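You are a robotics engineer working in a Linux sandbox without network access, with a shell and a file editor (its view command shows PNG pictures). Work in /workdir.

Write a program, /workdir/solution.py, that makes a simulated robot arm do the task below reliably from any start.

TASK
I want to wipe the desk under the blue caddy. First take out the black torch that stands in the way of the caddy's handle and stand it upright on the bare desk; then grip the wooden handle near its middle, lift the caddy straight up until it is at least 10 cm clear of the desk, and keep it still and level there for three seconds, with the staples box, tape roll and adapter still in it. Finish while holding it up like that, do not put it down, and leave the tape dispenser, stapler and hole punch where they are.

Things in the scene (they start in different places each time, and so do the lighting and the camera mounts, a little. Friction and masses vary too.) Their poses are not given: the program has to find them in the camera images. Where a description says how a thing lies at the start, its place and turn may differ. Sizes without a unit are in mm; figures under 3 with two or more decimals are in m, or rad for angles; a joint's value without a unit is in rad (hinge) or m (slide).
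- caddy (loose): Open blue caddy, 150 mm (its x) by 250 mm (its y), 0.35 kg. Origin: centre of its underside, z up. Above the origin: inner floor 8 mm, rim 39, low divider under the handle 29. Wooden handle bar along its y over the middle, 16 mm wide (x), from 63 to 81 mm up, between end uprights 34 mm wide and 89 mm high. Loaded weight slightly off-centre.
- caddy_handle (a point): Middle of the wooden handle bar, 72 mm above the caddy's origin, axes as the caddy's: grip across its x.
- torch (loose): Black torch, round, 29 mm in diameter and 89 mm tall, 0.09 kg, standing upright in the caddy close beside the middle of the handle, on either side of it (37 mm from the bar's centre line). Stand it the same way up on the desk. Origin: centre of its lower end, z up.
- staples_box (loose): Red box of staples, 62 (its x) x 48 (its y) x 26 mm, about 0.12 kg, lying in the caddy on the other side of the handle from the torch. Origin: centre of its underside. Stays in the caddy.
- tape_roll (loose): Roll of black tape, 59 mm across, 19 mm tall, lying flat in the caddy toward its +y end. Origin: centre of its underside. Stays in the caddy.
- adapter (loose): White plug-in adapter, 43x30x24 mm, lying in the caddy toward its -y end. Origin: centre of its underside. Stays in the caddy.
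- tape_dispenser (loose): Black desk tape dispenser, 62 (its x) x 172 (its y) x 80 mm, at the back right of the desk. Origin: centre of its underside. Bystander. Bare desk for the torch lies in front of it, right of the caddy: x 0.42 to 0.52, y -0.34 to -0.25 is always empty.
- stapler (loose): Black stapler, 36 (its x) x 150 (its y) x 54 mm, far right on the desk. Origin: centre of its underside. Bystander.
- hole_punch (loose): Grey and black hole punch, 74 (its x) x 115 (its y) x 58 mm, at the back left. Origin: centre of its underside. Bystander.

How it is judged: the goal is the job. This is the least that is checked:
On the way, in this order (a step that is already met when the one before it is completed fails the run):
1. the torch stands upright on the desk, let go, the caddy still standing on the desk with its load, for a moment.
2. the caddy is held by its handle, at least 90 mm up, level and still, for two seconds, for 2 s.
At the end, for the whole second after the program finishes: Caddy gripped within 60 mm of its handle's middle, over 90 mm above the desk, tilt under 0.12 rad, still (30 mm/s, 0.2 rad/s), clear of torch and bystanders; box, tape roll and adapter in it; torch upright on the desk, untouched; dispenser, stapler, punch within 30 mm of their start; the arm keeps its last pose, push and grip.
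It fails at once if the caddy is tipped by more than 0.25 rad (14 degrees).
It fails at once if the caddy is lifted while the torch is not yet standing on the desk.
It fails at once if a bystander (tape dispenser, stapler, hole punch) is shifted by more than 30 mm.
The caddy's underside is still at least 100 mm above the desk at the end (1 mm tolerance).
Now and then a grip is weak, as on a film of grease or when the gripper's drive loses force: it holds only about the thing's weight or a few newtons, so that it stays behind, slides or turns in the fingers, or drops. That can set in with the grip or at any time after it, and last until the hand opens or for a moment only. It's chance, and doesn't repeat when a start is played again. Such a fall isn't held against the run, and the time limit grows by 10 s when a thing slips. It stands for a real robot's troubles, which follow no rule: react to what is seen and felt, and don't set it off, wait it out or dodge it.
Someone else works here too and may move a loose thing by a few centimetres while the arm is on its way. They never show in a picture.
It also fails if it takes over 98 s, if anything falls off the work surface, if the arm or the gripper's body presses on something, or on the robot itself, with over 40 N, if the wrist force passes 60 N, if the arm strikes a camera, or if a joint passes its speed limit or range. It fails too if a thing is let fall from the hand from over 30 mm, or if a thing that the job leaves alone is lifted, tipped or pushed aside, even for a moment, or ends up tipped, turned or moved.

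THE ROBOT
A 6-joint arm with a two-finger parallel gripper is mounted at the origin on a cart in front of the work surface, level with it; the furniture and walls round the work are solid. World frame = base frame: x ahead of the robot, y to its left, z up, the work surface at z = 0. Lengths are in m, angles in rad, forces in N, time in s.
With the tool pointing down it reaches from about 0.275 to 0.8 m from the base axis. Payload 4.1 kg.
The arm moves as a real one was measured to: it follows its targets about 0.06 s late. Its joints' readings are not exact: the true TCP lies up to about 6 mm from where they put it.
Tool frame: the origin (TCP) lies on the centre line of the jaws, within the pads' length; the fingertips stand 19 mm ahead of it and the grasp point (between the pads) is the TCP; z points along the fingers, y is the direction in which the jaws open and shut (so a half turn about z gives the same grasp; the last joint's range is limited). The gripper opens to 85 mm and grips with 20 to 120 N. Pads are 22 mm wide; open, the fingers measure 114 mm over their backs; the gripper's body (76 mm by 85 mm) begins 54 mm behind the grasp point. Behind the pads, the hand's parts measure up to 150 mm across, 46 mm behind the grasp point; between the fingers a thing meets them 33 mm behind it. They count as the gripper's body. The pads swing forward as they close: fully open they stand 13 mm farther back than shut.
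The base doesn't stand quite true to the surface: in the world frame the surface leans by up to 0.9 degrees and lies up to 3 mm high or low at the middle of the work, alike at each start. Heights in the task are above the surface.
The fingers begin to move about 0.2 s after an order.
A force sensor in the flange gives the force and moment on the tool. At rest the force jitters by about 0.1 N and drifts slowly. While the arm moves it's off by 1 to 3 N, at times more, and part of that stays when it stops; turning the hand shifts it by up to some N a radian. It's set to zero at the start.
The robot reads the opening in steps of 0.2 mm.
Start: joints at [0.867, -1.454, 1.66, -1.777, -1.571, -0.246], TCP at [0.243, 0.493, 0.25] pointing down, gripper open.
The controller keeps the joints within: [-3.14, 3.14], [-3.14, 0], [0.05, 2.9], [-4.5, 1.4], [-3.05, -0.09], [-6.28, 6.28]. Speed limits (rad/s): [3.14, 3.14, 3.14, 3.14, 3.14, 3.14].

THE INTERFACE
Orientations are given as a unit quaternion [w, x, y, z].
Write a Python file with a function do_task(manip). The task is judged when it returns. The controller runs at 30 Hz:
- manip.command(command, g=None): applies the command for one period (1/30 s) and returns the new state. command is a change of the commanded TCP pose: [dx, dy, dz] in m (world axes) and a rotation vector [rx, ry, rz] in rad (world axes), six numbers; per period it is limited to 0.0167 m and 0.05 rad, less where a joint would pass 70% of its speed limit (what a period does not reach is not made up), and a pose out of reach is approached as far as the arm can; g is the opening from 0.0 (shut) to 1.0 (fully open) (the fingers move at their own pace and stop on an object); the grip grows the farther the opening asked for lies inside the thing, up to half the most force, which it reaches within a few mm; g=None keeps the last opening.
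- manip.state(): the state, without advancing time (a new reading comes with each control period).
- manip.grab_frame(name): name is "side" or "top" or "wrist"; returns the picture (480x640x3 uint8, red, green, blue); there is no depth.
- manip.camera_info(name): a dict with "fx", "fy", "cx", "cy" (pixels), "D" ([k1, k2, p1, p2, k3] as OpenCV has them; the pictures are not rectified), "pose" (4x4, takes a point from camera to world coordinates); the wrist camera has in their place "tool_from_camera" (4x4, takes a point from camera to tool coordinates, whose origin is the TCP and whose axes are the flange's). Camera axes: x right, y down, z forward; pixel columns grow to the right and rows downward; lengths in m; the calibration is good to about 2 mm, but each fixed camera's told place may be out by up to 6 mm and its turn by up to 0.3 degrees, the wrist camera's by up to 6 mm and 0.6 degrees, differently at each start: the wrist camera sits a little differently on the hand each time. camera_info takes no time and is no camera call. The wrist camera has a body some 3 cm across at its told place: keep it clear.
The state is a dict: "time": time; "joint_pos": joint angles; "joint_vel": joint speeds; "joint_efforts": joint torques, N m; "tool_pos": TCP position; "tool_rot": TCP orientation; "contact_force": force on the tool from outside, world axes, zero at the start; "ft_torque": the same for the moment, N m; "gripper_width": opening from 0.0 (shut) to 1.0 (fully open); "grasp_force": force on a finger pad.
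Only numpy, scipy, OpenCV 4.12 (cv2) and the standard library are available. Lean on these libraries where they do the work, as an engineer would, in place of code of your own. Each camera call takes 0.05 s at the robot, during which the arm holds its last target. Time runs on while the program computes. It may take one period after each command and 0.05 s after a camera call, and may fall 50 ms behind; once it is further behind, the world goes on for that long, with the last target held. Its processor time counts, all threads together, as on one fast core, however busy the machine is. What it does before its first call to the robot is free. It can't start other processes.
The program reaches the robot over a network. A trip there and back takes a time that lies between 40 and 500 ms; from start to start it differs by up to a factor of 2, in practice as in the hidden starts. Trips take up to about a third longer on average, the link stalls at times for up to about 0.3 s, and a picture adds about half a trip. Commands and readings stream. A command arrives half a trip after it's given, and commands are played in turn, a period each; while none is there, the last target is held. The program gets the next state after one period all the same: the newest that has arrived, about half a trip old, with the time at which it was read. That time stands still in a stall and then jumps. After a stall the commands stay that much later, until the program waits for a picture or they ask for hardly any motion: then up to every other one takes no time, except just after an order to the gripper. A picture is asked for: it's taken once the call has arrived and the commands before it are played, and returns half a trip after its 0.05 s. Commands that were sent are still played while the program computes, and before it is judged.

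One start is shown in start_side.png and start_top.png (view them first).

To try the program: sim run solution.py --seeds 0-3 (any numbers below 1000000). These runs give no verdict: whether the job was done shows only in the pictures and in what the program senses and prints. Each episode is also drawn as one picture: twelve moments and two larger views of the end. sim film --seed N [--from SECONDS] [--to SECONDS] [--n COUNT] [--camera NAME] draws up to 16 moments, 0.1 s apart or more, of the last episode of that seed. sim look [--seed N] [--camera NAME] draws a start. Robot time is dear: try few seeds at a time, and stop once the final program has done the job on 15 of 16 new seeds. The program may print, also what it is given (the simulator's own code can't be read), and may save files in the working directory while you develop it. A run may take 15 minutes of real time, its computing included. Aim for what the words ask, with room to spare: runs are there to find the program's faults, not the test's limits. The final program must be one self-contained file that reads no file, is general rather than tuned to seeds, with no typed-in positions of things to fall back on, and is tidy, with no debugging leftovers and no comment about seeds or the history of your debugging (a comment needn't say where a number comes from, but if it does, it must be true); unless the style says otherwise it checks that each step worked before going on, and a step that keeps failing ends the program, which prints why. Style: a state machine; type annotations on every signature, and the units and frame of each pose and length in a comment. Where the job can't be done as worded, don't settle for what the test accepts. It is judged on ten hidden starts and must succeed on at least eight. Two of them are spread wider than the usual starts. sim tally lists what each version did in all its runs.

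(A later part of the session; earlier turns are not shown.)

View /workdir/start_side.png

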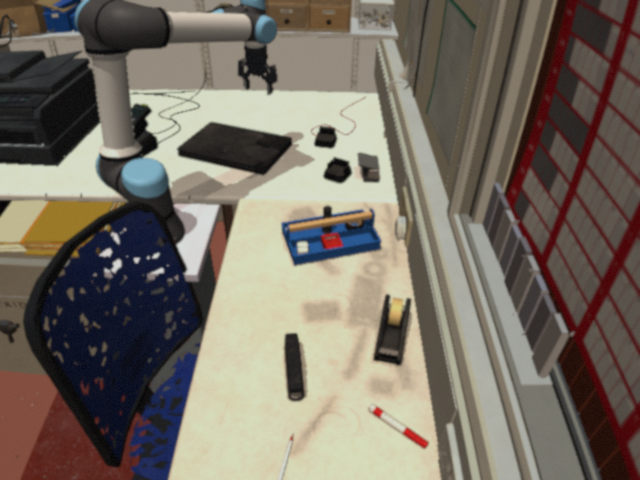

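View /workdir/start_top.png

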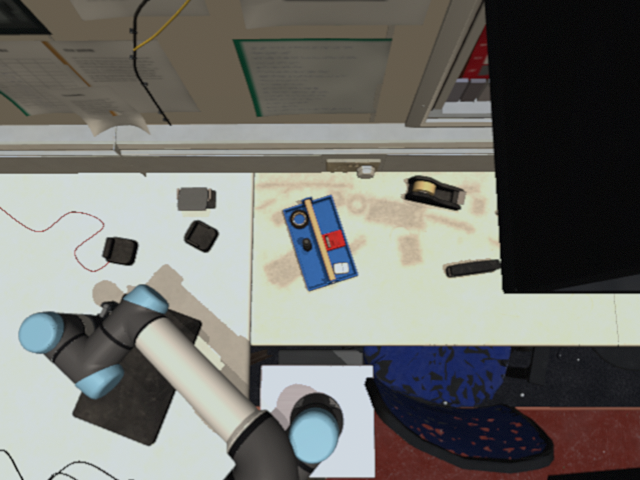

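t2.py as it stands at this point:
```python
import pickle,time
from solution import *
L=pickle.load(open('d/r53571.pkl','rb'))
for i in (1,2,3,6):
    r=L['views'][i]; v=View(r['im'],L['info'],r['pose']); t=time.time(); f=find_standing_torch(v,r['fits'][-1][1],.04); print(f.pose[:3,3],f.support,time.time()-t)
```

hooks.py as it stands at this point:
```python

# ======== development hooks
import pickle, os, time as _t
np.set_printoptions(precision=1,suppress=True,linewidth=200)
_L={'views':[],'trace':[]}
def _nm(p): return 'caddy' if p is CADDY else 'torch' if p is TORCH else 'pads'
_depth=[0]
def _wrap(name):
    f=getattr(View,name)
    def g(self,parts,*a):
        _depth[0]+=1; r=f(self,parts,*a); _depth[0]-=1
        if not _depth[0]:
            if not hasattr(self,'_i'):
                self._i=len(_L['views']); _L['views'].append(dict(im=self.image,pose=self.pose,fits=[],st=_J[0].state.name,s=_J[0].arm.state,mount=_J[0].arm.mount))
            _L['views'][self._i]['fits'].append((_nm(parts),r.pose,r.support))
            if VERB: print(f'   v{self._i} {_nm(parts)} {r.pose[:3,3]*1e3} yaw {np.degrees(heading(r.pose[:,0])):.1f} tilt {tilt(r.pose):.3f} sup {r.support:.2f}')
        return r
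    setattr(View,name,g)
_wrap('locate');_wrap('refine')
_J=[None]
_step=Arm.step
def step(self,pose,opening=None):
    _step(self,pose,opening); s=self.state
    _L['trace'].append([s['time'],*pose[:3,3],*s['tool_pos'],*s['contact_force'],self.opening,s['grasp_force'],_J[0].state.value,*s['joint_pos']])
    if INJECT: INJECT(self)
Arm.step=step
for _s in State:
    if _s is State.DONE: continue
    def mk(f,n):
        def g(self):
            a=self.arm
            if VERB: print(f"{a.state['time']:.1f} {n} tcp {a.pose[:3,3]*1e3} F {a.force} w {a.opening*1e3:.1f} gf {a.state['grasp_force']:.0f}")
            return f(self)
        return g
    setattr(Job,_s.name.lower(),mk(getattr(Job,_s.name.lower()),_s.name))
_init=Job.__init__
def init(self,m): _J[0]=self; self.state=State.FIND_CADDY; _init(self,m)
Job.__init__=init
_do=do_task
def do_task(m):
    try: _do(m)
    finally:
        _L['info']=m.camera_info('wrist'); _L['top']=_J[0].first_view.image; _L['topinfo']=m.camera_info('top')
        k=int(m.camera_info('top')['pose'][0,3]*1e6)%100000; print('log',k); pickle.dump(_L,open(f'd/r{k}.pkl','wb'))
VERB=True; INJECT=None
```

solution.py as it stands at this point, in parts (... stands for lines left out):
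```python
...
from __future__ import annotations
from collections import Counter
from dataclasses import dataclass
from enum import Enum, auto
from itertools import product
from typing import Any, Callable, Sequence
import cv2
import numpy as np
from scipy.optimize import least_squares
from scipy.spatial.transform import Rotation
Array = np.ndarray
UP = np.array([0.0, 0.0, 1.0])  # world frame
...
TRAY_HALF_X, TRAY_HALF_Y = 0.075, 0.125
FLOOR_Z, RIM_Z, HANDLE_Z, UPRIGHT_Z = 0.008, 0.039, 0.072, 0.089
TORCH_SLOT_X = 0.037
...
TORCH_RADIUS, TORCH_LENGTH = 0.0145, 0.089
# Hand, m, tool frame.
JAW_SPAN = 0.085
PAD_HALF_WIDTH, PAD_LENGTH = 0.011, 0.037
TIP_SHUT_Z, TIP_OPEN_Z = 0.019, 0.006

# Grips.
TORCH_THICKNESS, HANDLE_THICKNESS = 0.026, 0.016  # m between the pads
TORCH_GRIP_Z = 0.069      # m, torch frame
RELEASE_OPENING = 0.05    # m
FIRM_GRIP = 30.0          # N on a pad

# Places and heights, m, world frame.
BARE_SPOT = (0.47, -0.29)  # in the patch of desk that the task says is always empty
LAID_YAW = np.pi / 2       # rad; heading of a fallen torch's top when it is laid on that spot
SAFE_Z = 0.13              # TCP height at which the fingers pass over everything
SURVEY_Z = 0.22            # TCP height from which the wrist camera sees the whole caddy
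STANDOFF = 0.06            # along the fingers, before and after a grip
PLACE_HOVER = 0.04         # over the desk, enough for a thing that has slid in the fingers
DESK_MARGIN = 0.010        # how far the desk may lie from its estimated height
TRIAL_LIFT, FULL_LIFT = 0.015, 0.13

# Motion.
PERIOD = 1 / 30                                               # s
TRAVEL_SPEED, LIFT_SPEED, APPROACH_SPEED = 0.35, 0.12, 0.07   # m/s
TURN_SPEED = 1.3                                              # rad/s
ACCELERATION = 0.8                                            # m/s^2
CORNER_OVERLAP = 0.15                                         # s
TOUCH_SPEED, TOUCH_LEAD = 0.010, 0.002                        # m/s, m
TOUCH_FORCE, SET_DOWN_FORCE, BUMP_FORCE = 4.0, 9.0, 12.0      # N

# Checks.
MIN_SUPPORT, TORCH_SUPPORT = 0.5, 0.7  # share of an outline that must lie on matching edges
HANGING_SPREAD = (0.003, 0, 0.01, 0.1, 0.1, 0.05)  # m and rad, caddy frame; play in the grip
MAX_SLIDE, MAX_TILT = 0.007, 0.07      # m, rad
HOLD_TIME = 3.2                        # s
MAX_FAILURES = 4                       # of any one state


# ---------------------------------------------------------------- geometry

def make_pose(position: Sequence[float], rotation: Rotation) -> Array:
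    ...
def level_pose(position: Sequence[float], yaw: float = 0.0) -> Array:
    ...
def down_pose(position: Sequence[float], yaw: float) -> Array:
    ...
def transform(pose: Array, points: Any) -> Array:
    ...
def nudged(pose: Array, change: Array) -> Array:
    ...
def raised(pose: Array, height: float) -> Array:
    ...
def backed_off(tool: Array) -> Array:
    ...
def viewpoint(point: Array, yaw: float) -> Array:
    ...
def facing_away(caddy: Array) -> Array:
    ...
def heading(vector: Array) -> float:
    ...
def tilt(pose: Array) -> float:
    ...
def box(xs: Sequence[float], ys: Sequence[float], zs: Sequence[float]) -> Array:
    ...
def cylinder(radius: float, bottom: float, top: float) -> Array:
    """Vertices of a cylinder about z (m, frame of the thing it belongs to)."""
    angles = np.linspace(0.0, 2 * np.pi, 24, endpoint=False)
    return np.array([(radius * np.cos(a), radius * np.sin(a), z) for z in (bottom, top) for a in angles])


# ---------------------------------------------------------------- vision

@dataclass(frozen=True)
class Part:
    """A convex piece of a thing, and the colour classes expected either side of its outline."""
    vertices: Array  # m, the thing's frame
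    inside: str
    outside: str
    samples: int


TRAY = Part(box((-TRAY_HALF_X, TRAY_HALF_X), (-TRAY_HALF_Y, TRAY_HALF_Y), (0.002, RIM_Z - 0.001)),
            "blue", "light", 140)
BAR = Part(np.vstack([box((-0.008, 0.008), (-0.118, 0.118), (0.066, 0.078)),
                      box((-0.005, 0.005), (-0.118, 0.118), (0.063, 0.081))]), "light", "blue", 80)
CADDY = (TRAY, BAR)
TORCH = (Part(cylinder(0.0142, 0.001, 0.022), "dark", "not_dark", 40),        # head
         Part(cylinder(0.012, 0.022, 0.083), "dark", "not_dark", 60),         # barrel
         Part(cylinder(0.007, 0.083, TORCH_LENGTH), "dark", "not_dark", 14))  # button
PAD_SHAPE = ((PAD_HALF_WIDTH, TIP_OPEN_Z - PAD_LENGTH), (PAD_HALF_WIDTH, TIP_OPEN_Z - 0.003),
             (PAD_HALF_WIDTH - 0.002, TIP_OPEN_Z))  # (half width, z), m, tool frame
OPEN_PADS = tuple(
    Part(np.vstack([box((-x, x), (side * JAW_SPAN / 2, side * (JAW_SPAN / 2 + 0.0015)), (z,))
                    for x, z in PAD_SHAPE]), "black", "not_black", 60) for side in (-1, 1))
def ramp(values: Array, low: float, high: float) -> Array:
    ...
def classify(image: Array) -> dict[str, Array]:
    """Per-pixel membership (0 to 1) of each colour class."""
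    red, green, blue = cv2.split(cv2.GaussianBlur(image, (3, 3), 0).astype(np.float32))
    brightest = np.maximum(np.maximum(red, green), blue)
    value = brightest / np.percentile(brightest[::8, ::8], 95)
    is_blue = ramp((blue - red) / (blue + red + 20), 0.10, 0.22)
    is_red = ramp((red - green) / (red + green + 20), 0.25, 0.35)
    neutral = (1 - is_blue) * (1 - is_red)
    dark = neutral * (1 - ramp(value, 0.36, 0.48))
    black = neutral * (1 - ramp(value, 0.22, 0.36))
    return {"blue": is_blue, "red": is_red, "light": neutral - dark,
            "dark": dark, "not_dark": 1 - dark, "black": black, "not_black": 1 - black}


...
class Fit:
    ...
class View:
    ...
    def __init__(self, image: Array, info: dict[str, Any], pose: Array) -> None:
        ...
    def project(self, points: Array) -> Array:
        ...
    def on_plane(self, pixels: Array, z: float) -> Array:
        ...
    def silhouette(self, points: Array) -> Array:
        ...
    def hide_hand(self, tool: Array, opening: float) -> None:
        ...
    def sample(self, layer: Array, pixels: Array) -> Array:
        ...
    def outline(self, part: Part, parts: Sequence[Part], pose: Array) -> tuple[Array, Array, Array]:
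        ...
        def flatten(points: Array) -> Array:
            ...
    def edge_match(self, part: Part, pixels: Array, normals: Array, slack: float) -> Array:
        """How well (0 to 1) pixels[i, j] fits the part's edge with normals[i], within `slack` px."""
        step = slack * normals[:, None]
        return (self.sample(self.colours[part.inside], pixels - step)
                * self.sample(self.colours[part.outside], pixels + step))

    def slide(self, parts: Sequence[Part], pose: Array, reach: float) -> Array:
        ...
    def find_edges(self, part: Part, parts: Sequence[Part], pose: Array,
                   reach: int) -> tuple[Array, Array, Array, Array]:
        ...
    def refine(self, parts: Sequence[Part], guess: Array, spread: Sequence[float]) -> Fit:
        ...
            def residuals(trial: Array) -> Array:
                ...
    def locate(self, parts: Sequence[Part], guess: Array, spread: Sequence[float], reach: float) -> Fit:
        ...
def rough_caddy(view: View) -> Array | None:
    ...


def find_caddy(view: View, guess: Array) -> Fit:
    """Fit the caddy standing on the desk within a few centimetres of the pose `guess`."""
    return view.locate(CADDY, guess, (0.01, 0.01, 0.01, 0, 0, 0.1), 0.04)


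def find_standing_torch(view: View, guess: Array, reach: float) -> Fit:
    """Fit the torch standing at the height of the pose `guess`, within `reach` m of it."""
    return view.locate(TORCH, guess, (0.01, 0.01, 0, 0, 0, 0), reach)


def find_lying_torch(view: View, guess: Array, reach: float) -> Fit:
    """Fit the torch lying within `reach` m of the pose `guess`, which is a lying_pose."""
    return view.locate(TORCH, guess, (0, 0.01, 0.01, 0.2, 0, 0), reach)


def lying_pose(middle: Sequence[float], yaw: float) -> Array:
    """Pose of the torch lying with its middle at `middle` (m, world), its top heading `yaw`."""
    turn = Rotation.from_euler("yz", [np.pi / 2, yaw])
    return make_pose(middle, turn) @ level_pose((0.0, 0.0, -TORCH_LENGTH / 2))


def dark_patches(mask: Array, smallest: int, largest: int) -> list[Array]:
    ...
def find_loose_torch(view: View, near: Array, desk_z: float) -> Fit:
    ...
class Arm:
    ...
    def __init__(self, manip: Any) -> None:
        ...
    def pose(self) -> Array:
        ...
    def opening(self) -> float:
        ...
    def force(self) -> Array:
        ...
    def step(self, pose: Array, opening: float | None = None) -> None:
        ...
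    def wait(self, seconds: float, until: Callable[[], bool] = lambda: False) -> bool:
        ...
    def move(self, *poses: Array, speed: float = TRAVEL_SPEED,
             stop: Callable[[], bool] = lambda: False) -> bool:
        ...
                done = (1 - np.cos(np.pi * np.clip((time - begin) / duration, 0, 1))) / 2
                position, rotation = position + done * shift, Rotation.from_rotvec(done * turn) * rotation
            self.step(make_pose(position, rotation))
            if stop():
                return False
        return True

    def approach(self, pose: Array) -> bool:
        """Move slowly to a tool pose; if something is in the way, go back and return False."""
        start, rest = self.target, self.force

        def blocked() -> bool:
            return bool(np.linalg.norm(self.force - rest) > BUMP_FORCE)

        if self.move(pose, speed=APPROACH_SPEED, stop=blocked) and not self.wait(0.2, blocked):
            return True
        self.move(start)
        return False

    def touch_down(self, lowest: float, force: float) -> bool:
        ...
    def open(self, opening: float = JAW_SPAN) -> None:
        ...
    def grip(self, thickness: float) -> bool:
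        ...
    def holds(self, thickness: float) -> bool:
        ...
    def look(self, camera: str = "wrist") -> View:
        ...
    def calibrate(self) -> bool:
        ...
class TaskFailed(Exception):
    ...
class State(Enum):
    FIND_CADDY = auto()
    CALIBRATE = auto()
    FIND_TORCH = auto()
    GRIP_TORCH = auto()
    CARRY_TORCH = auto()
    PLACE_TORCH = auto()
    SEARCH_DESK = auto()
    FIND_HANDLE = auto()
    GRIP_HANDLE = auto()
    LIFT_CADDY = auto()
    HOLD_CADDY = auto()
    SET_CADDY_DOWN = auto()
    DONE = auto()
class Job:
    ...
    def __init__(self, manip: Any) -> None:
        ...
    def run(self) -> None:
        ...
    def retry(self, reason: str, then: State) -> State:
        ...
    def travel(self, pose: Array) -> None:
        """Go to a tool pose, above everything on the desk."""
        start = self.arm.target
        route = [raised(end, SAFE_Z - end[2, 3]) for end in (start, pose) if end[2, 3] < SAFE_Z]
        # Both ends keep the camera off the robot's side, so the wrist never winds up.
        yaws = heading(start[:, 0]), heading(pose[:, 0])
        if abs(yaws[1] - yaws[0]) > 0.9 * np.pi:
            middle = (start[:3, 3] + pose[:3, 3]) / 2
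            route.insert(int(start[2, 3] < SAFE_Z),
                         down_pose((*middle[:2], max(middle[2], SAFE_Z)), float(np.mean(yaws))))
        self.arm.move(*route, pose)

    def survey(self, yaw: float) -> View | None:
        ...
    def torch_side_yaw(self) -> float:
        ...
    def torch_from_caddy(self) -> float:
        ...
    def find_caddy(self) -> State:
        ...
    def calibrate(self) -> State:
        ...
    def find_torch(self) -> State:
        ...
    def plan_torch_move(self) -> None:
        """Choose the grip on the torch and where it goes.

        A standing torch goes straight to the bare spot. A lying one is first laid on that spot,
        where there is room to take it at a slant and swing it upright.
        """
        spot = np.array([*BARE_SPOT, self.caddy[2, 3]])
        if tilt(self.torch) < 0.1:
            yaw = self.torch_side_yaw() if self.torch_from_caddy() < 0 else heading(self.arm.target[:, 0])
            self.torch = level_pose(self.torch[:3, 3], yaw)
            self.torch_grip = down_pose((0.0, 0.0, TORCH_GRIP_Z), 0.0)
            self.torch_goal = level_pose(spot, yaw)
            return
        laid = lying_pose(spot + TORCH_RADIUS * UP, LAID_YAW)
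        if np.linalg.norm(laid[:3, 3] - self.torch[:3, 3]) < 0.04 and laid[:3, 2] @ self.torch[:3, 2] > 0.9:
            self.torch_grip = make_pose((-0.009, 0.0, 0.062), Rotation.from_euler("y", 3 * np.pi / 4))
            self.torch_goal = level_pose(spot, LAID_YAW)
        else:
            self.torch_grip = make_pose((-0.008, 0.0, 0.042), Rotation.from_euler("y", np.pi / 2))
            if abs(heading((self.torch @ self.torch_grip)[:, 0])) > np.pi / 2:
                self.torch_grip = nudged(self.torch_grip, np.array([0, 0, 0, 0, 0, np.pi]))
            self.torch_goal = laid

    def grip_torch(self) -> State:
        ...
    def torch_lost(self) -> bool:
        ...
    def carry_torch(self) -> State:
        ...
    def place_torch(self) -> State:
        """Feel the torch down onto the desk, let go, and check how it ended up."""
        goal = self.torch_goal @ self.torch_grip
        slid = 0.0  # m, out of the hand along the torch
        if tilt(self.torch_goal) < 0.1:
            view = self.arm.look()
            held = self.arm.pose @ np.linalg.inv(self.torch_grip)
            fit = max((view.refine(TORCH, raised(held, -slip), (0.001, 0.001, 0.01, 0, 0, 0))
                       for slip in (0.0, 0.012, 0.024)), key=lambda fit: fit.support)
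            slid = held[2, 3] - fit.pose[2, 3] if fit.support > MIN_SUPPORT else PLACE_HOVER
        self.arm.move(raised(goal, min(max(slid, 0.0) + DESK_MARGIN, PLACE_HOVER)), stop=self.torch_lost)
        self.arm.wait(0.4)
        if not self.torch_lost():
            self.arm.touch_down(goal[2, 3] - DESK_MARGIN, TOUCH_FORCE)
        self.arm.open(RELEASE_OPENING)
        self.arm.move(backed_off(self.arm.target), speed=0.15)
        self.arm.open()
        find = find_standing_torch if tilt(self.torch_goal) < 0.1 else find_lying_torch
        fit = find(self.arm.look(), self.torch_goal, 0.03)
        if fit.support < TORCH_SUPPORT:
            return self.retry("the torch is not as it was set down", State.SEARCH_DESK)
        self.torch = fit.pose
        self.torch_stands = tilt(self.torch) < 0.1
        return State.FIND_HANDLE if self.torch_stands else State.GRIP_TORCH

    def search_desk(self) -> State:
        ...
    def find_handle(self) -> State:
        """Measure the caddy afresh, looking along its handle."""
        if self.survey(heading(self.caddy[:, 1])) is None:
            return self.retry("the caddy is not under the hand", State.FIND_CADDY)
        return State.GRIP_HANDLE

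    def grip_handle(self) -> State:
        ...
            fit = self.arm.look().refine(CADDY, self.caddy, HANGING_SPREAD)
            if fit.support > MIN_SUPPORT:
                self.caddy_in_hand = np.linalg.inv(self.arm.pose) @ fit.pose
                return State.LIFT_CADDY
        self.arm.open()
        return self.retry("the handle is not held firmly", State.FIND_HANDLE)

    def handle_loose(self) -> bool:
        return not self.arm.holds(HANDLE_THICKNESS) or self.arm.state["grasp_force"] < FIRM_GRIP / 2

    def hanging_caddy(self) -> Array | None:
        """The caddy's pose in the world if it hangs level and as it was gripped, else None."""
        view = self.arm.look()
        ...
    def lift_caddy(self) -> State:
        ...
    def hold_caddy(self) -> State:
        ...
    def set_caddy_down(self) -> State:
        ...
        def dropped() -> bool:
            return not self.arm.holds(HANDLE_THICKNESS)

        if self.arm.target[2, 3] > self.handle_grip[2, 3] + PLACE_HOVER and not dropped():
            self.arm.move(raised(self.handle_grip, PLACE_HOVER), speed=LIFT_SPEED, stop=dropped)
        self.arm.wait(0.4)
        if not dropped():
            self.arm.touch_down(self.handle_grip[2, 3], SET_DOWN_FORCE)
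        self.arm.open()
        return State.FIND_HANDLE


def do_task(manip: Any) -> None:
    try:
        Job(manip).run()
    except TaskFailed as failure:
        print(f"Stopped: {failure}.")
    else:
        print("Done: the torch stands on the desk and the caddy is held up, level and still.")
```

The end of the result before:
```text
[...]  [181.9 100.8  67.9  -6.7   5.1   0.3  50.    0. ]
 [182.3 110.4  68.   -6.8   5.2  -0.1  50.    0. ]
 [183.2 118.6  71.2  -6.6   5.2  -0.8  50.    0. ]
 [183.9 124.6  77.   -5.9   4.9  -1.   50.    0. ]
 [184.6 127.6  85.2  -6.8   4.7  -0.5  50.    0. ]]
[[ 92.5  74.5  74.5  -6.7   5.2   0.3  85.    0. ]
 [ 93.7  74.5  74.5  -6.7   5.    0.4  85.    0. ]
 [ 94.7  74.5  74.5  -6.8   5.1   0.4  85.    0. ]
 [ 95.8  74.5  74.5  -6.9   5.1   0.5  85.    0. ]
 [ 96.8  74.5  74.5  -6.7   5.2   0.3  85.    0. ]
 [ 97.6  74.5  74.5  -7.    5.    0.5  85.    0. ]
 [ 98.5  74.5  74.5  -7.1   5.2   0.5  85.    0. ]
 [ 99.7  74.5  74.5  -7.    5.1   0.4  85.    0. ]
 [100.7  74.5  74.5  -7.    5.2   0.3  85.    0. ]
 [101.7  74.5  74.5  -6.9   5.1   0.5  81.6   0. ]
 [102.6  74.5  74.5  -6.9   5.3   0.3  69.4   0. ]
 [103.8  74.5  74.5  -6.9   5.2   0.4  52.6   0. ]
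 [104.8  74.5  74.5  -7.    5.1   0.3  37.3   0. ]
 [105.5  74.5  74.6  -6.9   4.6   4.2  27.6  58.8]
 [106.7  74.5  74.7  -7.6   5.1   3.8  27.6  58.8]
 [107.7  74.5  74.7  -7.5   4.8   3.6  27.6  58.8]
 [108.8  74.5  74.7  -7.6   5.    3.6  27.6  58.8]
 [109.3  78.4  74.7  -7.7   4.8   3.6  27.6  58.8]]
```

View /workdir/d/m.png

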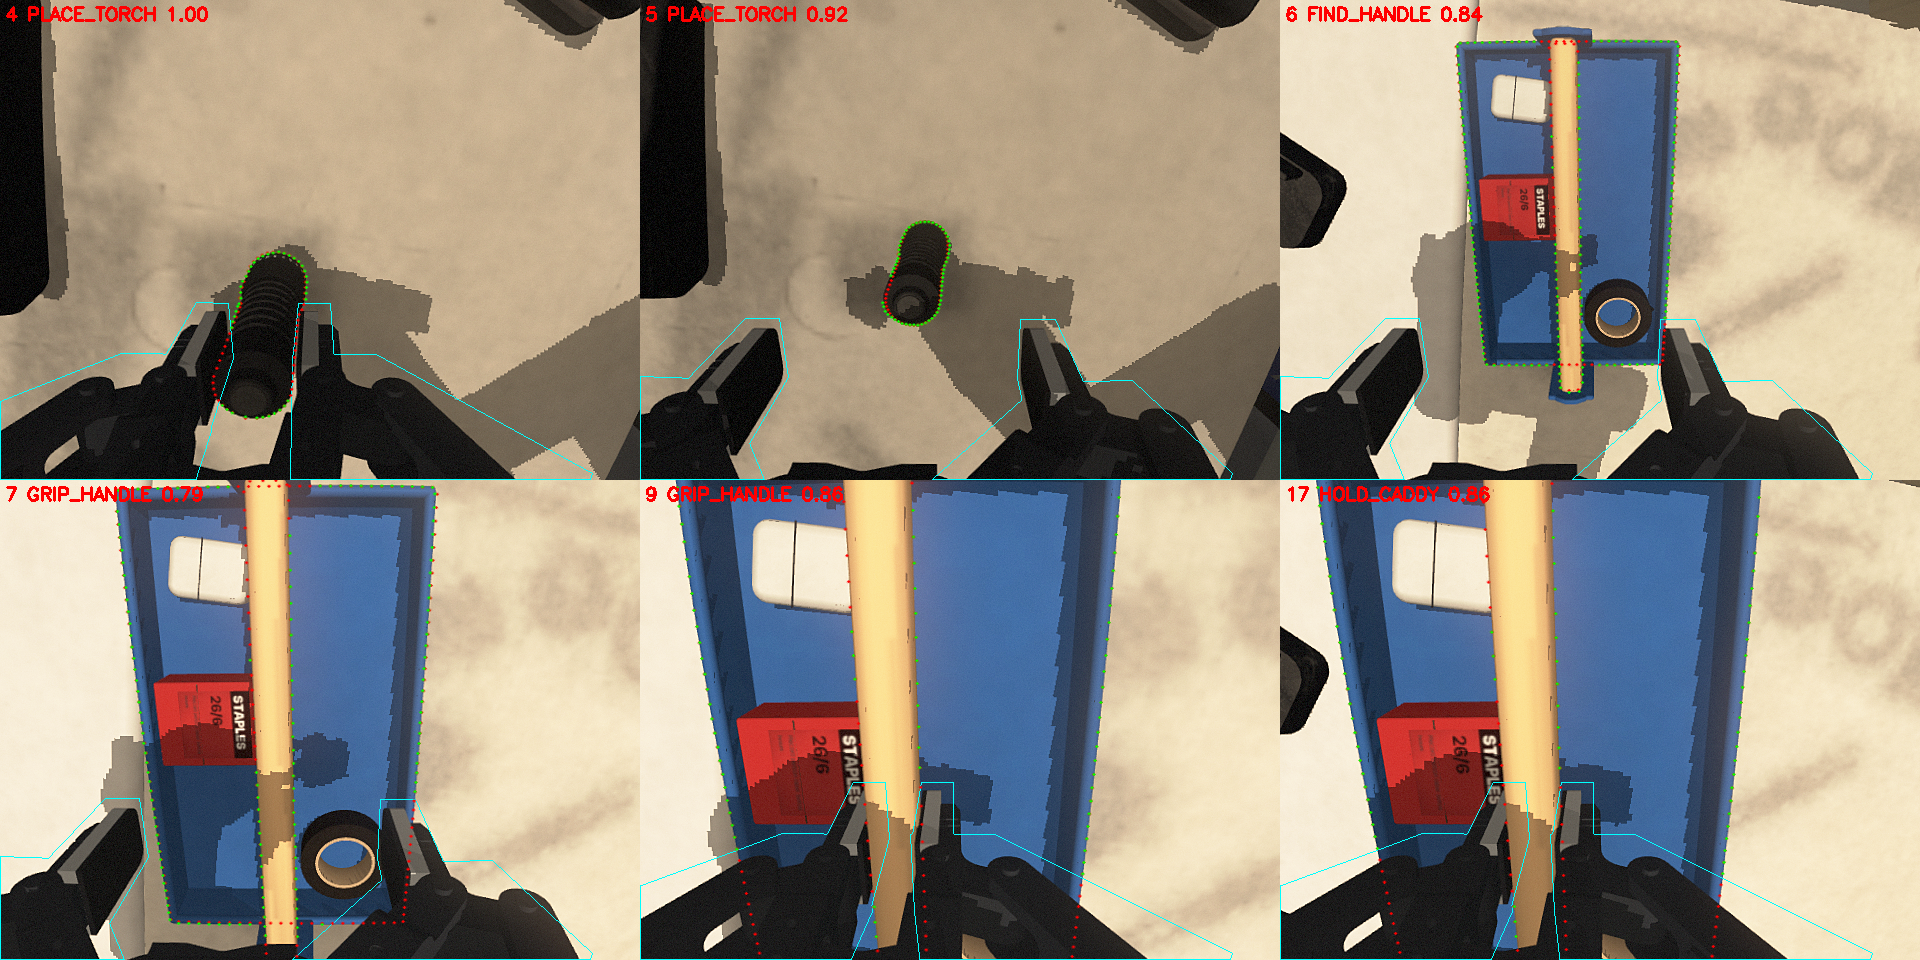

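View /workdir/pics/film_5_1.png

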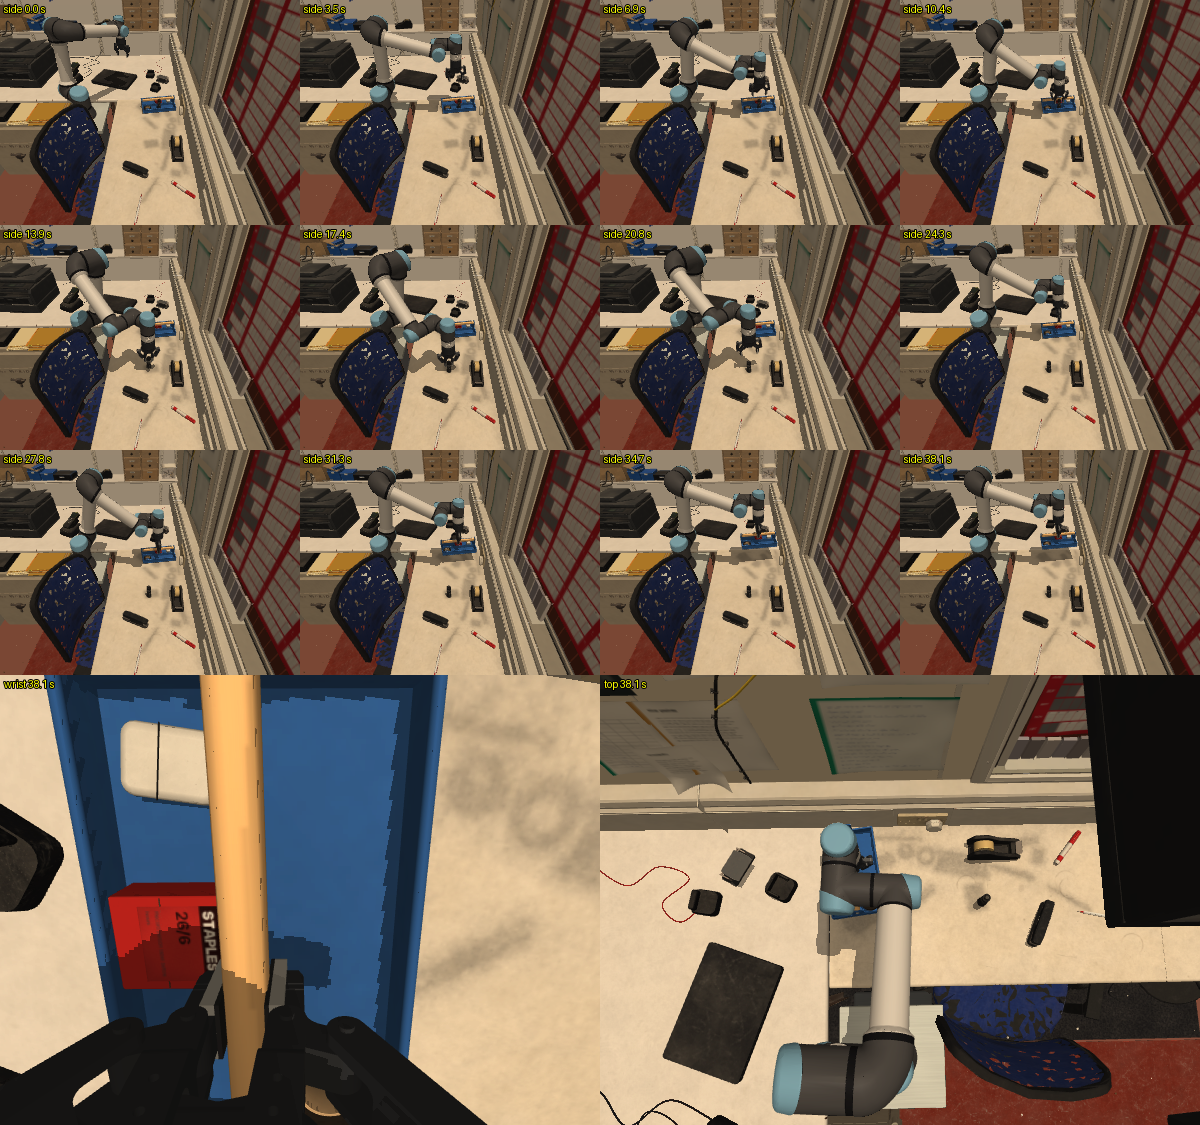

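```bash
cd /workdir; python3 - <<'E'
s=open('solution.py').read()
def rep(a,b):
    global s
    assert s.count(a)>=1,a
    s=s.replace(a,b)
def cut(a,b,new):
    global s
    i=s.index(a); j=s.index(b,i); s=s[:i]+new+s[j:]
rep('"not_dark", ','"lightness", '); rep('"black", "not_black", 60','"black", "lightness", 60')
rep('''    return {"blue": is_blue, "red": is_red, "light": neutral - dark,
            "dark": dark, "not_dark": 1 - dark, "black": black, "not_black": 1 - black}''','''    lightness = np.log(np.maximum(value, 0.17)) / 0.6 + 2 * (1 - neutral)
    return {"blue": is_blue, "red": is_red, "light": neutral - dark, "dark": dark, "black": black,
            "lightness": lightness}''')
rep('''"""Per-pixel membership (0 to 1) of each colour class."""''','''"""Per-pixel membership (0 to 1) of each colour class, and a "lightness" layer.

    Lightness rises by about one across a clear step from black to anything else, shadow included.
    """''')
rep('''    """A convex piece of a thing, and the colour classes expected either side of its outline."""
    vertices: Array  # m, the thing's frame
    inside: str
    outside: str
    samples: int''','''    """A convex piece of a thing, and how its outline looks."""
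    vertices: Array  # m, the thing's frame
    inside: str      # colour class within the outline
    outside: str     # layer that rises on crossing the outline outward
    samples: int''')
rep('''        return (self.sample(self.colours[part.inside], pixels - step)
                * self.sample(self.colours[part.outside], pixels + step))''','''        outside = self.colours[part.outside]
        rise = self.sample(outside, pixels + step) - self.sample(outside, pixels - step)
        return self.sample(self.colours[part.inside], pixels - step) * np.clip(rise, 0.0, 1.0)''')
rep('0.026, 0.016','0.028, 0.016')
rep('0.010, 0.002   ','0.010, 0.0015  ')
rep('DESK_MARGIN = 0.010','DESK_MARGIN = 0.008')
cut('    def approach(','    def open(','''    def settle(self, stop: Callable[[], bool] = lambda: False) -> None:
        """Wait until the readings show the arm at rest at its target, or until `stop`."""
        self.wait(2.0, lambda: stop() or (np.linalg.norm(self.pose[:3, 3] - self.target[:3, 3]) < 0.001
                                          and np.abs(self.state["joint_vel"]).max() < 0.01))

    def approach(self, pose: Array) -> bool:
        """Move slowly to a tool pose; if something is in the way, go back and return False."""
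        start, rest = self.target, self.force

        def blocked() -> bool:
            return bool(np.linalg.norm(self.force - rest) > BUMP_FORCE)

        if self.move(pose, speed=APPROACH_SPEED, stop=blocked):
            self.settle(blocked)
            if not blocked():
                return True
        self.move(start)
        return False

    def touch_down(self, lowest: float, force: float, stop: Callable[[], bool]) -> None:
        """Lower the tool until it meets `force` N or `stop`, at most to `lowest` (m, world z).

        The command never runs more than TOUCH_LEAD ahead of the reading, which bounds the push
        however late the readings come.
        """
        self.settle(stop)
        rest, deadline = self.force[2], self.state["time"] + 30.0
        while not stop() and self.pose[2, 3] > lowest + 0.0005:
            if self.force[2] - rest > force:
                self.move(raised(self.target, self.pose[2, 3] - self.target[2, 3]))
                return
            if self.state["time"] > deadline:
                raise TaskFailed("the arm does not come down to the desk")
            goal = max(self.target[2, 3] - TOUCH_SPEED * PERIOD, self.pose[2, 3] - TOUCH_LEAD, lowest)
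            self.step(raised(self.target, min(goal - self.target[2, 3], 0.0)))

''')
rep('''        self.arm.wait(0.4)
        if not self.torch_lost():
            self.arm.touch_down(goal[2, 3] - DESK_MARGIN, TOUCH_FORCE)
''','''        self.arm.touch_down(goal[2, 3] - DESK_MARGIN, TOUCH_FORCE, self.torch_lost)
''')
rep('(-0.009, 0.0, 0.062)','(-0.012, 0.0, 0.062)')
rep('''        if self.survey(heading(self.caddy[:, 1])) is None:
            return self.retry("the caddy is not under the hand", State.FIND_CADDY)
''','''        view = self.survey(heading(self.caddy[:, 1]))
        if view is None:
            return self.retry("the caddy is not under the hand", State.FIND_CADDY)
        missing = missing_load(view, self.caddy)
        if missing:
            return self.retry(f"the caddy lacks its {' and '.join(missing)}", State.FIND_HANDLE)
''')
rep('"""Measure the caddy afresh, looking along its handle."""','"""Measure the caddy afresh, looking along its handle, and see that its load is in it."""')
rep('''def find_standing_torch(''','''def missing_load(view: View, caddy: Array) -> list[str]:
    """Names of the things whose colour does not show in the tray of the caddy at pose `caddy`."""
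    tray = view.silhouette(transform(caddy, TRAY.vertices * (0.92, 0.95, 1.0)))
    tray &= ~view.silhouette(transform(caddy, BAR.vertices * (1.4, 1.0, 1.0)))
    load = {"staples box": "red", "tape roll": "dark", "adapter": "light"}
    return [name for name, colour in load.items() if view.colours[colour][tray].mean() < 0.004]


def find_standing_torch(''')
cut('    def handle_loose','def do_task','''    def handle_lost(self) -> bool:
        return not self.arm.holds(HANDLE_THICKNESS)

    def handle_loose(self) -> bool:
        return self.handle_lost() or self.arm.state["grasp_force"] < FIRM_GRIP / 2

    def clearance(self, caddy: Array) -> float:
        """Height over the desk (m) of the lowest corner of the caddy at pose `caddy`."""
        return float(transform(caddy, TRAY.vertices)[:, 2].min() - self.caddy[2, 3])

    def hanging_caddy(self) -> Array | None:
        """The caddy's pose in the world if it hangs level and as it was gripped, else None."""
        view = self.arm.look()
        expected = self.arm.pose @ self.caddy_in_hand
        fit = view.refine(CADDY, expected, HANGING_SPREAD)
        sound = (fit.support > MIN_SUPPORT and expected[2, 3] - fit.pose[2, 3] < MAX_SLIDE
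                 and tilt(fit.pose) < MAX_TILT and not self.handle_loose())
        return fit.pose if sound else None

    def lift_caddy(self) -> State:
        """Lift straight up, first just off the desk to see that the caddy comes along."""
        for height in (TRIAL_LIFT, FULL_LIFT):
            lifted = self.arm.move(raised(self.handle_grip, height), speed=LIFT_SPEED, stop=self.handle_loose)
            if not lifted or self.hanging_caddy() is None:
                return self.retry("the caddy slipped", State.SET_CADDY_DOWN)
        return State.HOLD_CADDY

    def hold_caddy(self) -> State:
        """Keep watch until the caddy has hung still, level and high enough for HOLD_TIME."""
        still_pose, still_since = self.caddy, 0.0
        deadline = self.arm.state["time"] + 3 * HOLD_TIME
        while self.arm.state["time"] < deadline:
            pose = self.hanging_caddy()
            if pose is None or self.clearance(pose) < MIN_CLEARANCE:
                break
            if np.abs(transform(pose - still_pose, TRAY.vertices)).max() > 0.003:
                still_pose, still_since = pose, self.arm.state["time"]
            elif self.arm.state["time"] - still_since > HOLD_TIME:
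                return State.DONE
        return self.retry("the caddy slipped", State.SET_CADDY_DOWN)

    def set_caddy_down(self) -> State:
        """After a slip, return the caddy to the desk if it is still in the hand, and let go."""
        if self.arm.target[2, 3] > self.handle_grip[2, 3] + PLACE_HOVER and not self.handle_lost():
            self.arm.move(raised(self.handle_grip, PLACE_HOVER), speed=LIFT_SPEED, stop=self.handle_lost)
        if not self.handle_lost():
            view = self.arm.look()
            fit = find_slid(view, CADDY, self.arm.pose @ self.caddy_in_hand, HANGING_SPREAD)
            gap = self.clearance(fit.pose) if fit.support > MIN_SUPPORT else np.inf
            if gap < 0.004:
                self.arm.open()
                return State.FIND_HANDLE
            if gap < PLACE_HOVER + 0.005:
                self.arm.move(raised(self.arm.target, 0.004 - gap), speed=APPROACH_SPEED)
            self.arm.touch_down(self.handle_grip[2, 3], SET_DOWN_FORCE, self.handle_lost)
        self.arm.open()
        return State.FIND_HANDLE


''')
cut('''            fit = max((view.refine(TORCH, raised''','''            slid = held''','''            fit = find_slid(view, TORCH, held, (0.001, 0.001, 0.01, 0, 0, 0))
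''')
rep('''def lying_pose(''','''def find_slid(view: View, parts: Sequence[Part], held: Array, spread: Sequence[float]) -> Fit:
    """Fit a thing in the hand that may have slid down from the pose `held`."""
    return max((view.refine(parts, raised(held, -slide), spread) for slide in (0.0, 0.012, 0.024)),
               key=lambda fit: fit.support)


def lying_pose(''')
rep('''HOLD_TIME = 3.2 ''','''MIN_CLEARANCE = 0.11                   # m, from the desk to the lifted caddy
HOLD_TIME = 3.2 ''')
rep("# Both ends keep the camera off the robot's side, so the wrist never winds up.","# Long turns go through the mean heading, so that the last joint never winds up.")
open('solution.py','w').write(s)
s=open('hooks.py').read()
s=s.replace("VERB=True;","""_ml=missing_load
def missing_load(view,caddy):
    tray = view.silhouette(transform(caddy, TRAY.vertices * (0.92, 0.95, 1.0))) & ~view.silhouette(transform(caddy, BAR.vertices * (1.4, 1.0, 1.0)))
    print('   load',[round(float(view.colours[c][tray].mean()),3) for c in('red','dark','light')]); return _ml(view,caddy)
VERB=True;""")
s=s.replace("if VERB: print(f'   v","if VERB and not (_J[0].state is State.HOLD_CADDY and r.support>.7 and self._i%3): print(f'   v")
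open('hooks.py','w').write(s)
E
python3 t2.py && cat solution.py hooks.py > dev.py && sim run dev.py --seeds 2-5
```

```text
[0.54469313 0.07080554 0.00547522] 1.0 0.031925201416015625
[0.54431326 0.07050078 0.00547522] 1.0 0.029781579971313477
[0.54437313 0.0700082  0.00547522] 0.9852941176470589 0.030639171600341797
[ 0.50445329  0.08320131 -0.00153537] 0.36923076923076925 0.03228306770324707
seed 2: ran (34.34 s, 0.56 s of it while the program computed)
  peaks (forces smoothed over 0.04 s; joint_speed as a share of its limit): {'wrist_N': 17.03, 'joint_speed': 0.24}
  printed:
    0.5 FIND_CADDY tcp [243.1 493.3 250.3] F [ 0.   0.1 -0. ] w 85.0 gf 0
    0.5 CALIBRATE tcp [243.1 493.3 250.3] F [ 0.   0.1 -0. ] w 85.0 gf 0
       v0 pads [-3.3  0.3 -1.4] yaw 0.3 tilt 0.000 sup 0.74
    3.5 FIND_TORCH tcp [496.6  62.5 220. ] F [-2.6 -0.3  0.1] w 85.0 gf 0
       v1 caddy [485.4  63.5  -2.5] yaw -70.3 tilt 0.000 sup 0.81
       v1 caddy [485.4  63.5  -2.5] yaw -70.3 tilt 0.000 sup 0.81
       v1 torch [511.5  29.2   5.5] yaw -70.3 tilt 0.000 sup 1.00
       v1 torch [511.5  29.2   5.5] yaw -70.3 tilt 0.000 sup 1.00
    4.6 GRIP_TORCH tcp [496.8  62.2 220. ] F [-2.9  0.1  0.2] w 85.0 gf 0
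       v2 torch [511.6  29.2   5.5] yaw -70.3 tilt 0.000 sup 1.00
       v3 torch [512.2  29.    5.5] yaw -70.3 tilt 0.000 sup 0.99
    9.6 CARRY_TORCH tcp [512.3  29.   74.8] F [-3.6 -0.   3.4] w 27.6 gf 59
    11.8 PLACE_TORCH tcp [ 470.2 -289.5  126.1] F [-2.7 -1.2  0.6] w 27.6 gf 59
       v4 torch [ 469.7 -289.3   35.9] yaw -70.3 tilt 0.000 sup 0.98
       v4 torch [ 469.5 -288.8   34. ] yaw -70.3 tilt 0.000 sup 0.79
       v4 torch [ 469.9 -289.6   22.7] yaw -70.3 tilt 0.000 sup 0.55
       v5 torch [ 469.7 -289.8   -2.5] yaw -70.3 tilt 0.000 sup 1.00
    17.6 FIND_HANDLE tcp [ 470.  -290.   127.4] F [-2.8 -0.4 -0.3] w 85.0 gf 0
       v6 caddy [486.3  62.3  -1.5] yaw -70.2 tilt 0.000 sup 0.88
       v6 caddy [486.3  62.3  -1.5] yaw -70.2 tilt 0.000 sup 0.88
       load [0.091, 0.068, 0.056]
    20.3 GRIP_HANDLE tcp [485.4  63.5 220. ] F [-1.2 -1.1 -0.1] w 85.0 gf 0
       v7 caddy [486.7  62.6  -1.8] yaw -70.2 tilt 0.000 sup 0.85
       v8 caddy [486.6  62.8  -2.7] yaw -70.2 tilt 0.000 sup 0.79
       v9 caddy [486.6  62.7  -2. ] yaw -70.2 tilt 0.012 sup 0.83
    26.1 LIFT_CADDY tcp [486.7  62.7  67.5] F [-2.  -2.   2.6] w 15.1 gf 58
       v10 caddy [486.1  62.6  12.4] yaw -70.1 tilt 0.015 sup 0.83
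       v11 caddy [486.2  62.6 127.4] yaw -70.1 tilt 0.015 sup 0.75
    29.0 HOLD_CADDY tcp [486.3  62.8 196.8] F [-0.8 -1.  -6.6] w 15.1 gf 59
       v12 caddy [486.2  62.6 127.4] yaw -70.1 tilt 0.015 sup 0.77
       v15 caddy [486.2  62.6 127.3] yaw -70.1 tilt 0.015 sup 0.74
       v18 caddy [486.2  62.6 127.4] yaw -70.1 tilt 0.015 sup 0.74
    Done: the torch stands on the desk and the caddy is held up, level and still.
    log 40118
seed 3: ran (37.41 s, 0.54 s of it while the program computed)
  peaks (forces smoothed over 0.04 s; joint_speed as a share of its limit): {'wrist_N': 20.22, 'joint_speed': 0.59}
  printed:
    0.5 FIND_CADDY tcp [243.1 493.3 250.3] F [-0.  -0.  -0.1] w 85.0 gf 0
    0.5 CALIBRATE tcp [243.1 493.3 250.3] F [-0.  -0.  -0.1] w 85.0 gf 0
       v0 pads [ 1.5 -0.2 -4.6] yaw 0.1 tilt 0.000 sup 0.75
    3.1 FIND_TORCH tcp [535.8  54.9 220.3] F [-0.7 -0.2 -0.4] w 85.0 gf 0
       v1 caddy [531.   58.3  -1.9] yaw -90.5 tilt 0.000 sup 0.88
       v1 caddy [531.   58.3  -1.9] yaw -90.5 tilt 0.000 sup 0.88
       v1 torch [540.5 100.3   6.1] yaw -90.5 tilt 0.000 sup 1.00
       v1 torch [540.5 100.3   6.1] yaw -90.5 tilt 0.000 sup 1.00
    4.4 GRIP_TORCH tcp [539.  50. 220.] F [-0.8  0.1 -0.5] w 85.0 gf 0
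       v2 torch [542.  100.9   6.1] yaw 89.5 tilt 0.000 sup 1.00
       v3 torch [542.6 101.4   6.1] yaw 89.5 tilt 0.000 sup 0.97
    10.0 CARRY_TORCH tcp [542.8 101.3  75.4] F [-1.3  0.   2.9] w 27.6 gf 59
    13.0 PLACE_TORCH tcp [ 470.1 -290.1  149.4] F [-0.4  0.6 -0.6] w 27.6 gf 59
       v4 torch [ 469.6 -290.2   37. ] yaw 89.5 tilt 0.000 sup 1.00
       v4 torch [ 469.6 -290.2   37. ] yaw 89.5 tilt 0.000 sup 1.00
       v4 torch [ 469.6 -290.2   37. ] yaw 89.5 tilt 0.000 sup 1.00
       v5 torch [ 469.5 -290.5   -1.9] yaw 89.5 tilt 0.000 sup 1.00
    19.7 FIND_HANDLE tcp [ 470.  -290.   128.3] F [-0.4  0.4 -0.7] w 85.0 gf 0
       v6 caddy [531.6  60.7  -1.8] yaw -90.7 tilt 0.000 sup 0.87
       v6 caddy [531.6  60.7  -1.8] yaw -90.7 tilt 0.000 sup 0.87
       load [0.094, 0.07, 0.055]
    22.4 GRIP_HANDLE tcp [531.   58.4 220. ] F [ 0.1 -1.7 -0.3] w 85.0 gf 0
       v7 caddy [531.2  60.3  -2.6] yaw -90.8 tilt 0.000 sup 0.73
       v8 caddy [531.2  59.7  -3.2] yaw -90.7 tilt 0.000 sup 0.86
       v9 caddy [531.2  60.   -2.4] yaw -90.7 tilt 0.015 sup 0.89
    28.6 LIFT_CADDY tcp [531.3  59.6  66.9] F [-0.9 -2.5  2. ] w 15.1 gf 59
       v10 caddy [530.6  60.3  11.9] yaw -90.7 tilt 0.018 sup 0.89
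       v11 caddy [530.7  60.3 127. ] yaw -90.6 tilt 0.020 sup 0.89
    31.9 HOLD_CADDY tcp [530.9  59.8 196.2] F [ 0.5 -1.5 -7.4] w 15.1 gf 59
       v12 caddy [530.7  60.2 127. ] yaw -90.6 tilt 0.019 sup 0.89
       v15 caddy [530.7  60.2 127. ] yaw -90.6 tilt 0.019 sup 0.89
    Done: the torch stands on the desk and the caddy is held up, level and still.
    log 55319
seed 4: ran (34.7 s, 0.55 s of it while the program computed)
  peaks (forces smoothed over 0.04 s; joint_speed as a share of its limit): {'wrist_N': 21.7, 'joint_speed': 0.57}
  printed:
    0.4 FIND_CADDY tcp [243.1 493.4 250.3] F [-0.1 -0.   0.1] w 85.0 gf 0
    0.4 CALIBRATE tcp [243.1 493.4 250.3] F [-0.1 -0.   0.1] w 85.0 gf 0
       v0 pads [ 1.8 -0.4  2.3] yaw -0.1 tilt 0.000 sup 0.72
    3.1 FIND_TORCH tcp [520.8  16.2 220. ] F [-0.3  1.8  0.5] w 85.0 gf 0
       v1 caddy [524.1  23.   -2.1] yaw -139.8 tilt 0.000 sup 0.86
       v1 caddy [524.1  23.   -2.1] yaw -139.8 tilt 0.000 sup 0.86
       v1 torch [552.4  47.7   5.9] yaw -139.8 tilt 0.000 sup 1.00
       v1 torch [552.4  47.7   5.9] yaw -139.8 tilt 0.000 sup 1.00
    4.3 GRIP_TORCH tcp [521.  16. 220.] F [-0.2  1.8  0.1] w 85.0 gf 0
       v2 torch [553.5  47.2   5.9] yaw 40.2 tilt 0.000 sup 0.98
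       v3 torch [554.4  47.3   5.9] yaw 40.2 tilt 0.000 sup 0.99
    9.2 CARRY_TORCH tcp [554.5  47.3  75.1] F [-0.5  1.7  3.1] w 27.6 gf 59
    12.0 PLACE_TORCH tcp [ 469.9 -289.9  125.4] F [-0.2  0.6 -0.6] w 27.6 gf 59
       v4 torch [ 468.5 -290.6   34.9] yaw 40.2 tilt 0.000 sup 1.00
       v4 torch [ 468.5 -290.6   34.9] yaw 40.2 tilt 0.000 sup 1.00
       v4 torch [ 469.6 -289.7   21.5] yaw 40.2 tilt 0.000 sup 0.47
       v5 torch [ 468.9 -290.1   -2.1] yaw 40.2 tilt 0.000 sup 1.00
    17.9 FIND_HANDLE tcp [ 470.  -290.   128.1] F [-0.5  1.4  0.1] w 85.0 gf 0
       v6 caddy [525.7  24.1  -2.3] yaw -140.0 tilt 0.000 sup 0.87
       v6 caddy [525.7  24.1  -2.3] yaw -140.0 tilt 0.000 sup 0.87
       load [0.093, 0.093, 0.055]
    20.6 GRIP_HANDLE tcp [524.1  23.  220. ] F [2.4 4.9 0.2] w 85.0 gf 0
       v7 caddy [526.   23.8  -3. ] yaw -140.1 tilt 0.000 sup 0.77
       v8 caddy [525.9  23.6  -3.3] yaw -140.1 tilt 0.000 sup 0.80
       v9 caddy [525.6  23.4  -2.8] yaw -139.9 tilt 0.011 sup 0.87
    26.1 LIFT_CADDY tcp [525.9  23.6  66.9] F [1.2 5.5 3.2] w 15.1 gf 58
       v10 caddy [525.4  23.8  11.6] yaw -139.8 tilt 0.011 sup 0.87
       v11 caddy [525.5  23.7 126.5] yaw -139.9 tilt 0.011 sup 0.86
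    29.1 HOLD_CADDY tcp [525.6  23.7 196.3] F [ 2.2  4.8 -5.9] w 15.1 gf 59
       v12 caddy [525.5  23.8 126.5] yaw -139.9 tilt 0.011 sup 0.86
       v15 caddy [525.5  23.8 126.5] yaw -139.9 tilt 0.011 sup 0.86
       v18 caddy [525.5  23.8 126.5] yaw -139.9 tilt 0.011 sup 0.86
    Done: the torch stands on the desk and the caddy is held up, level and still.
    log 55729
seed 5: ran (40.14 s, 0.53 s of it while the program computed)
  peaks (forces smoothed over 0.04 s; joint_speed as a share of its limit): {'wrist_N': 17.83, 'joint_speed': 0.29}
  printed:
    0.6 FIND_CADDY tcp [243.1 493.4 250.3] F [-0. -0. -0.] w 85.0 gf 0
    0.6 CALIBRATE tcp [243.1 493.4 250.3] F [-0. -0. -0.] w 85.0 gf 0
       v0 pads [5.2 1.  0.7] yaw 0.4 tilt 0.000 sup 0.72
    4.2 FIND_TORCH tcp [514.9 177.5 220.3] F [ 2.7 -4.6  0.4] w 85.0 gf 0
       v1 caddy [512.1 181.1  -2.5] yaw -96.2 tilt 0.000 sup 0.82
       v1 caddy [512.1 181.1  -2.5] yaw -96.2 tilt 0.000 sup 0.82
       v1 torch [517.7 252.    5.5] yaw -96.2 tilt 0.000 sup 0.33
       v1 torch [524.2 138.    5.5] yaw -96.2 tilt 0.000 sup 1.00
    5.9 GRIP_TORCH tcp [517.9 174.  220. ] F [ 2.5 -4.6  0.3] w 85.0 gf 0
       v2 torch [524.1 138.1   5.5] yaw -96.2 tilt 0.000 sup 1.00
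       v3 torch [524.2 137.9   5.5] yaw -96.2 tilt 0.000 sup 0.97
    11.6 CARRY_TORCH tcp [524.4 137.9  74.7] F [ 2.4 -4.6  3.8] w 27.6 gf 59
    14.2 PLACE_TORCH tcp [ 470.9 -282.3  130.3] F [ 3.1 -4.7 -1. ] w 27.6 gf 59
       v4 torch [ 469.7 -290.5   37.7] yaw -96.2 tilt 0.000 sup 1.00
       v4 torch [ 469.7 -290.5   37.7] yaw -96.2 tilt 0.000 sup 1.00
       v4 torch [ 469.7 -290.5   37.7] yaw -96.2 tilt 0.000 sup 1.00
       v5 torch [ 470.1 -289.4   -2.5] yaw -96.2 tilt 0.000 sup 1.00
    21.4 FIND_HANDLE tcp [ 470.  -290.   127.4] F [ 2.6 -4.9 -0.1] w 85.0 gf 0
       v6 caddy [511.5 180.7  -1.9] yaw -96.2 tilt 0.000 sup 0.87
       v6 caddy [511.5 180.7  -1.9] yaw -96.2 tilt 0.000 sup 0.87
       load [0.088, 0.068, 0.053]
    24.6 GRIP_HANDLE tcp [512.1 181.1 220. ] F [ 2.9 -1.3 -0.1] w 85.0 gf 0
       v7 caddy [511.5 181.   -2.8] yaw -96.3 tilt 0.000 sup 0.77
       v8 caddy [511.5 180.9  -3. ] yaw -96.2 tilt 0.000 sup 0.72
       v9 caddy [511.5 180.7  -2.5] yaw -96.1 tilt 0.012 sup 0.83
    31.2 LIFT_CADDY tcp [511.6 180.8  67.1] F [ 2.  -1.5  2.3] w 15.1 gf 59
       v10 caddy [511.  180.7  12. ] yaw -96.0 tilt 0.013 sup 0.83
       v11 caddy [511.1 180.8 126.8] yaw -96.0 tilt 0.011 sup 0.74
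    34.6 HOLD_CADDY tcp [511.3 180.8 196.5] F [ 2.9 -1.1 -5.6] w 15.1 gf 58
       v12 caddy [511.1 180.8 126.8] yaw -96.0 tilt 0.011 sup 0.74
       v15 caddy [511.1 180.8 126.8] yaw -96.0 tilt 0.011 sup 0.74
    Done: the torch stands on the desk and the caddy is held up, level and still.
    log 30434
seed 2 drawn, picture: /workdir/pics/film_9_2.png
seed 3 drawn, picture: /workdir/pics/film_9_3.png
seed 4 drawn, picture: /workdir/pics/film_9_4.png
seed 5 drawn, picture: /workdir/pics/film_9_5.png
4 run
```

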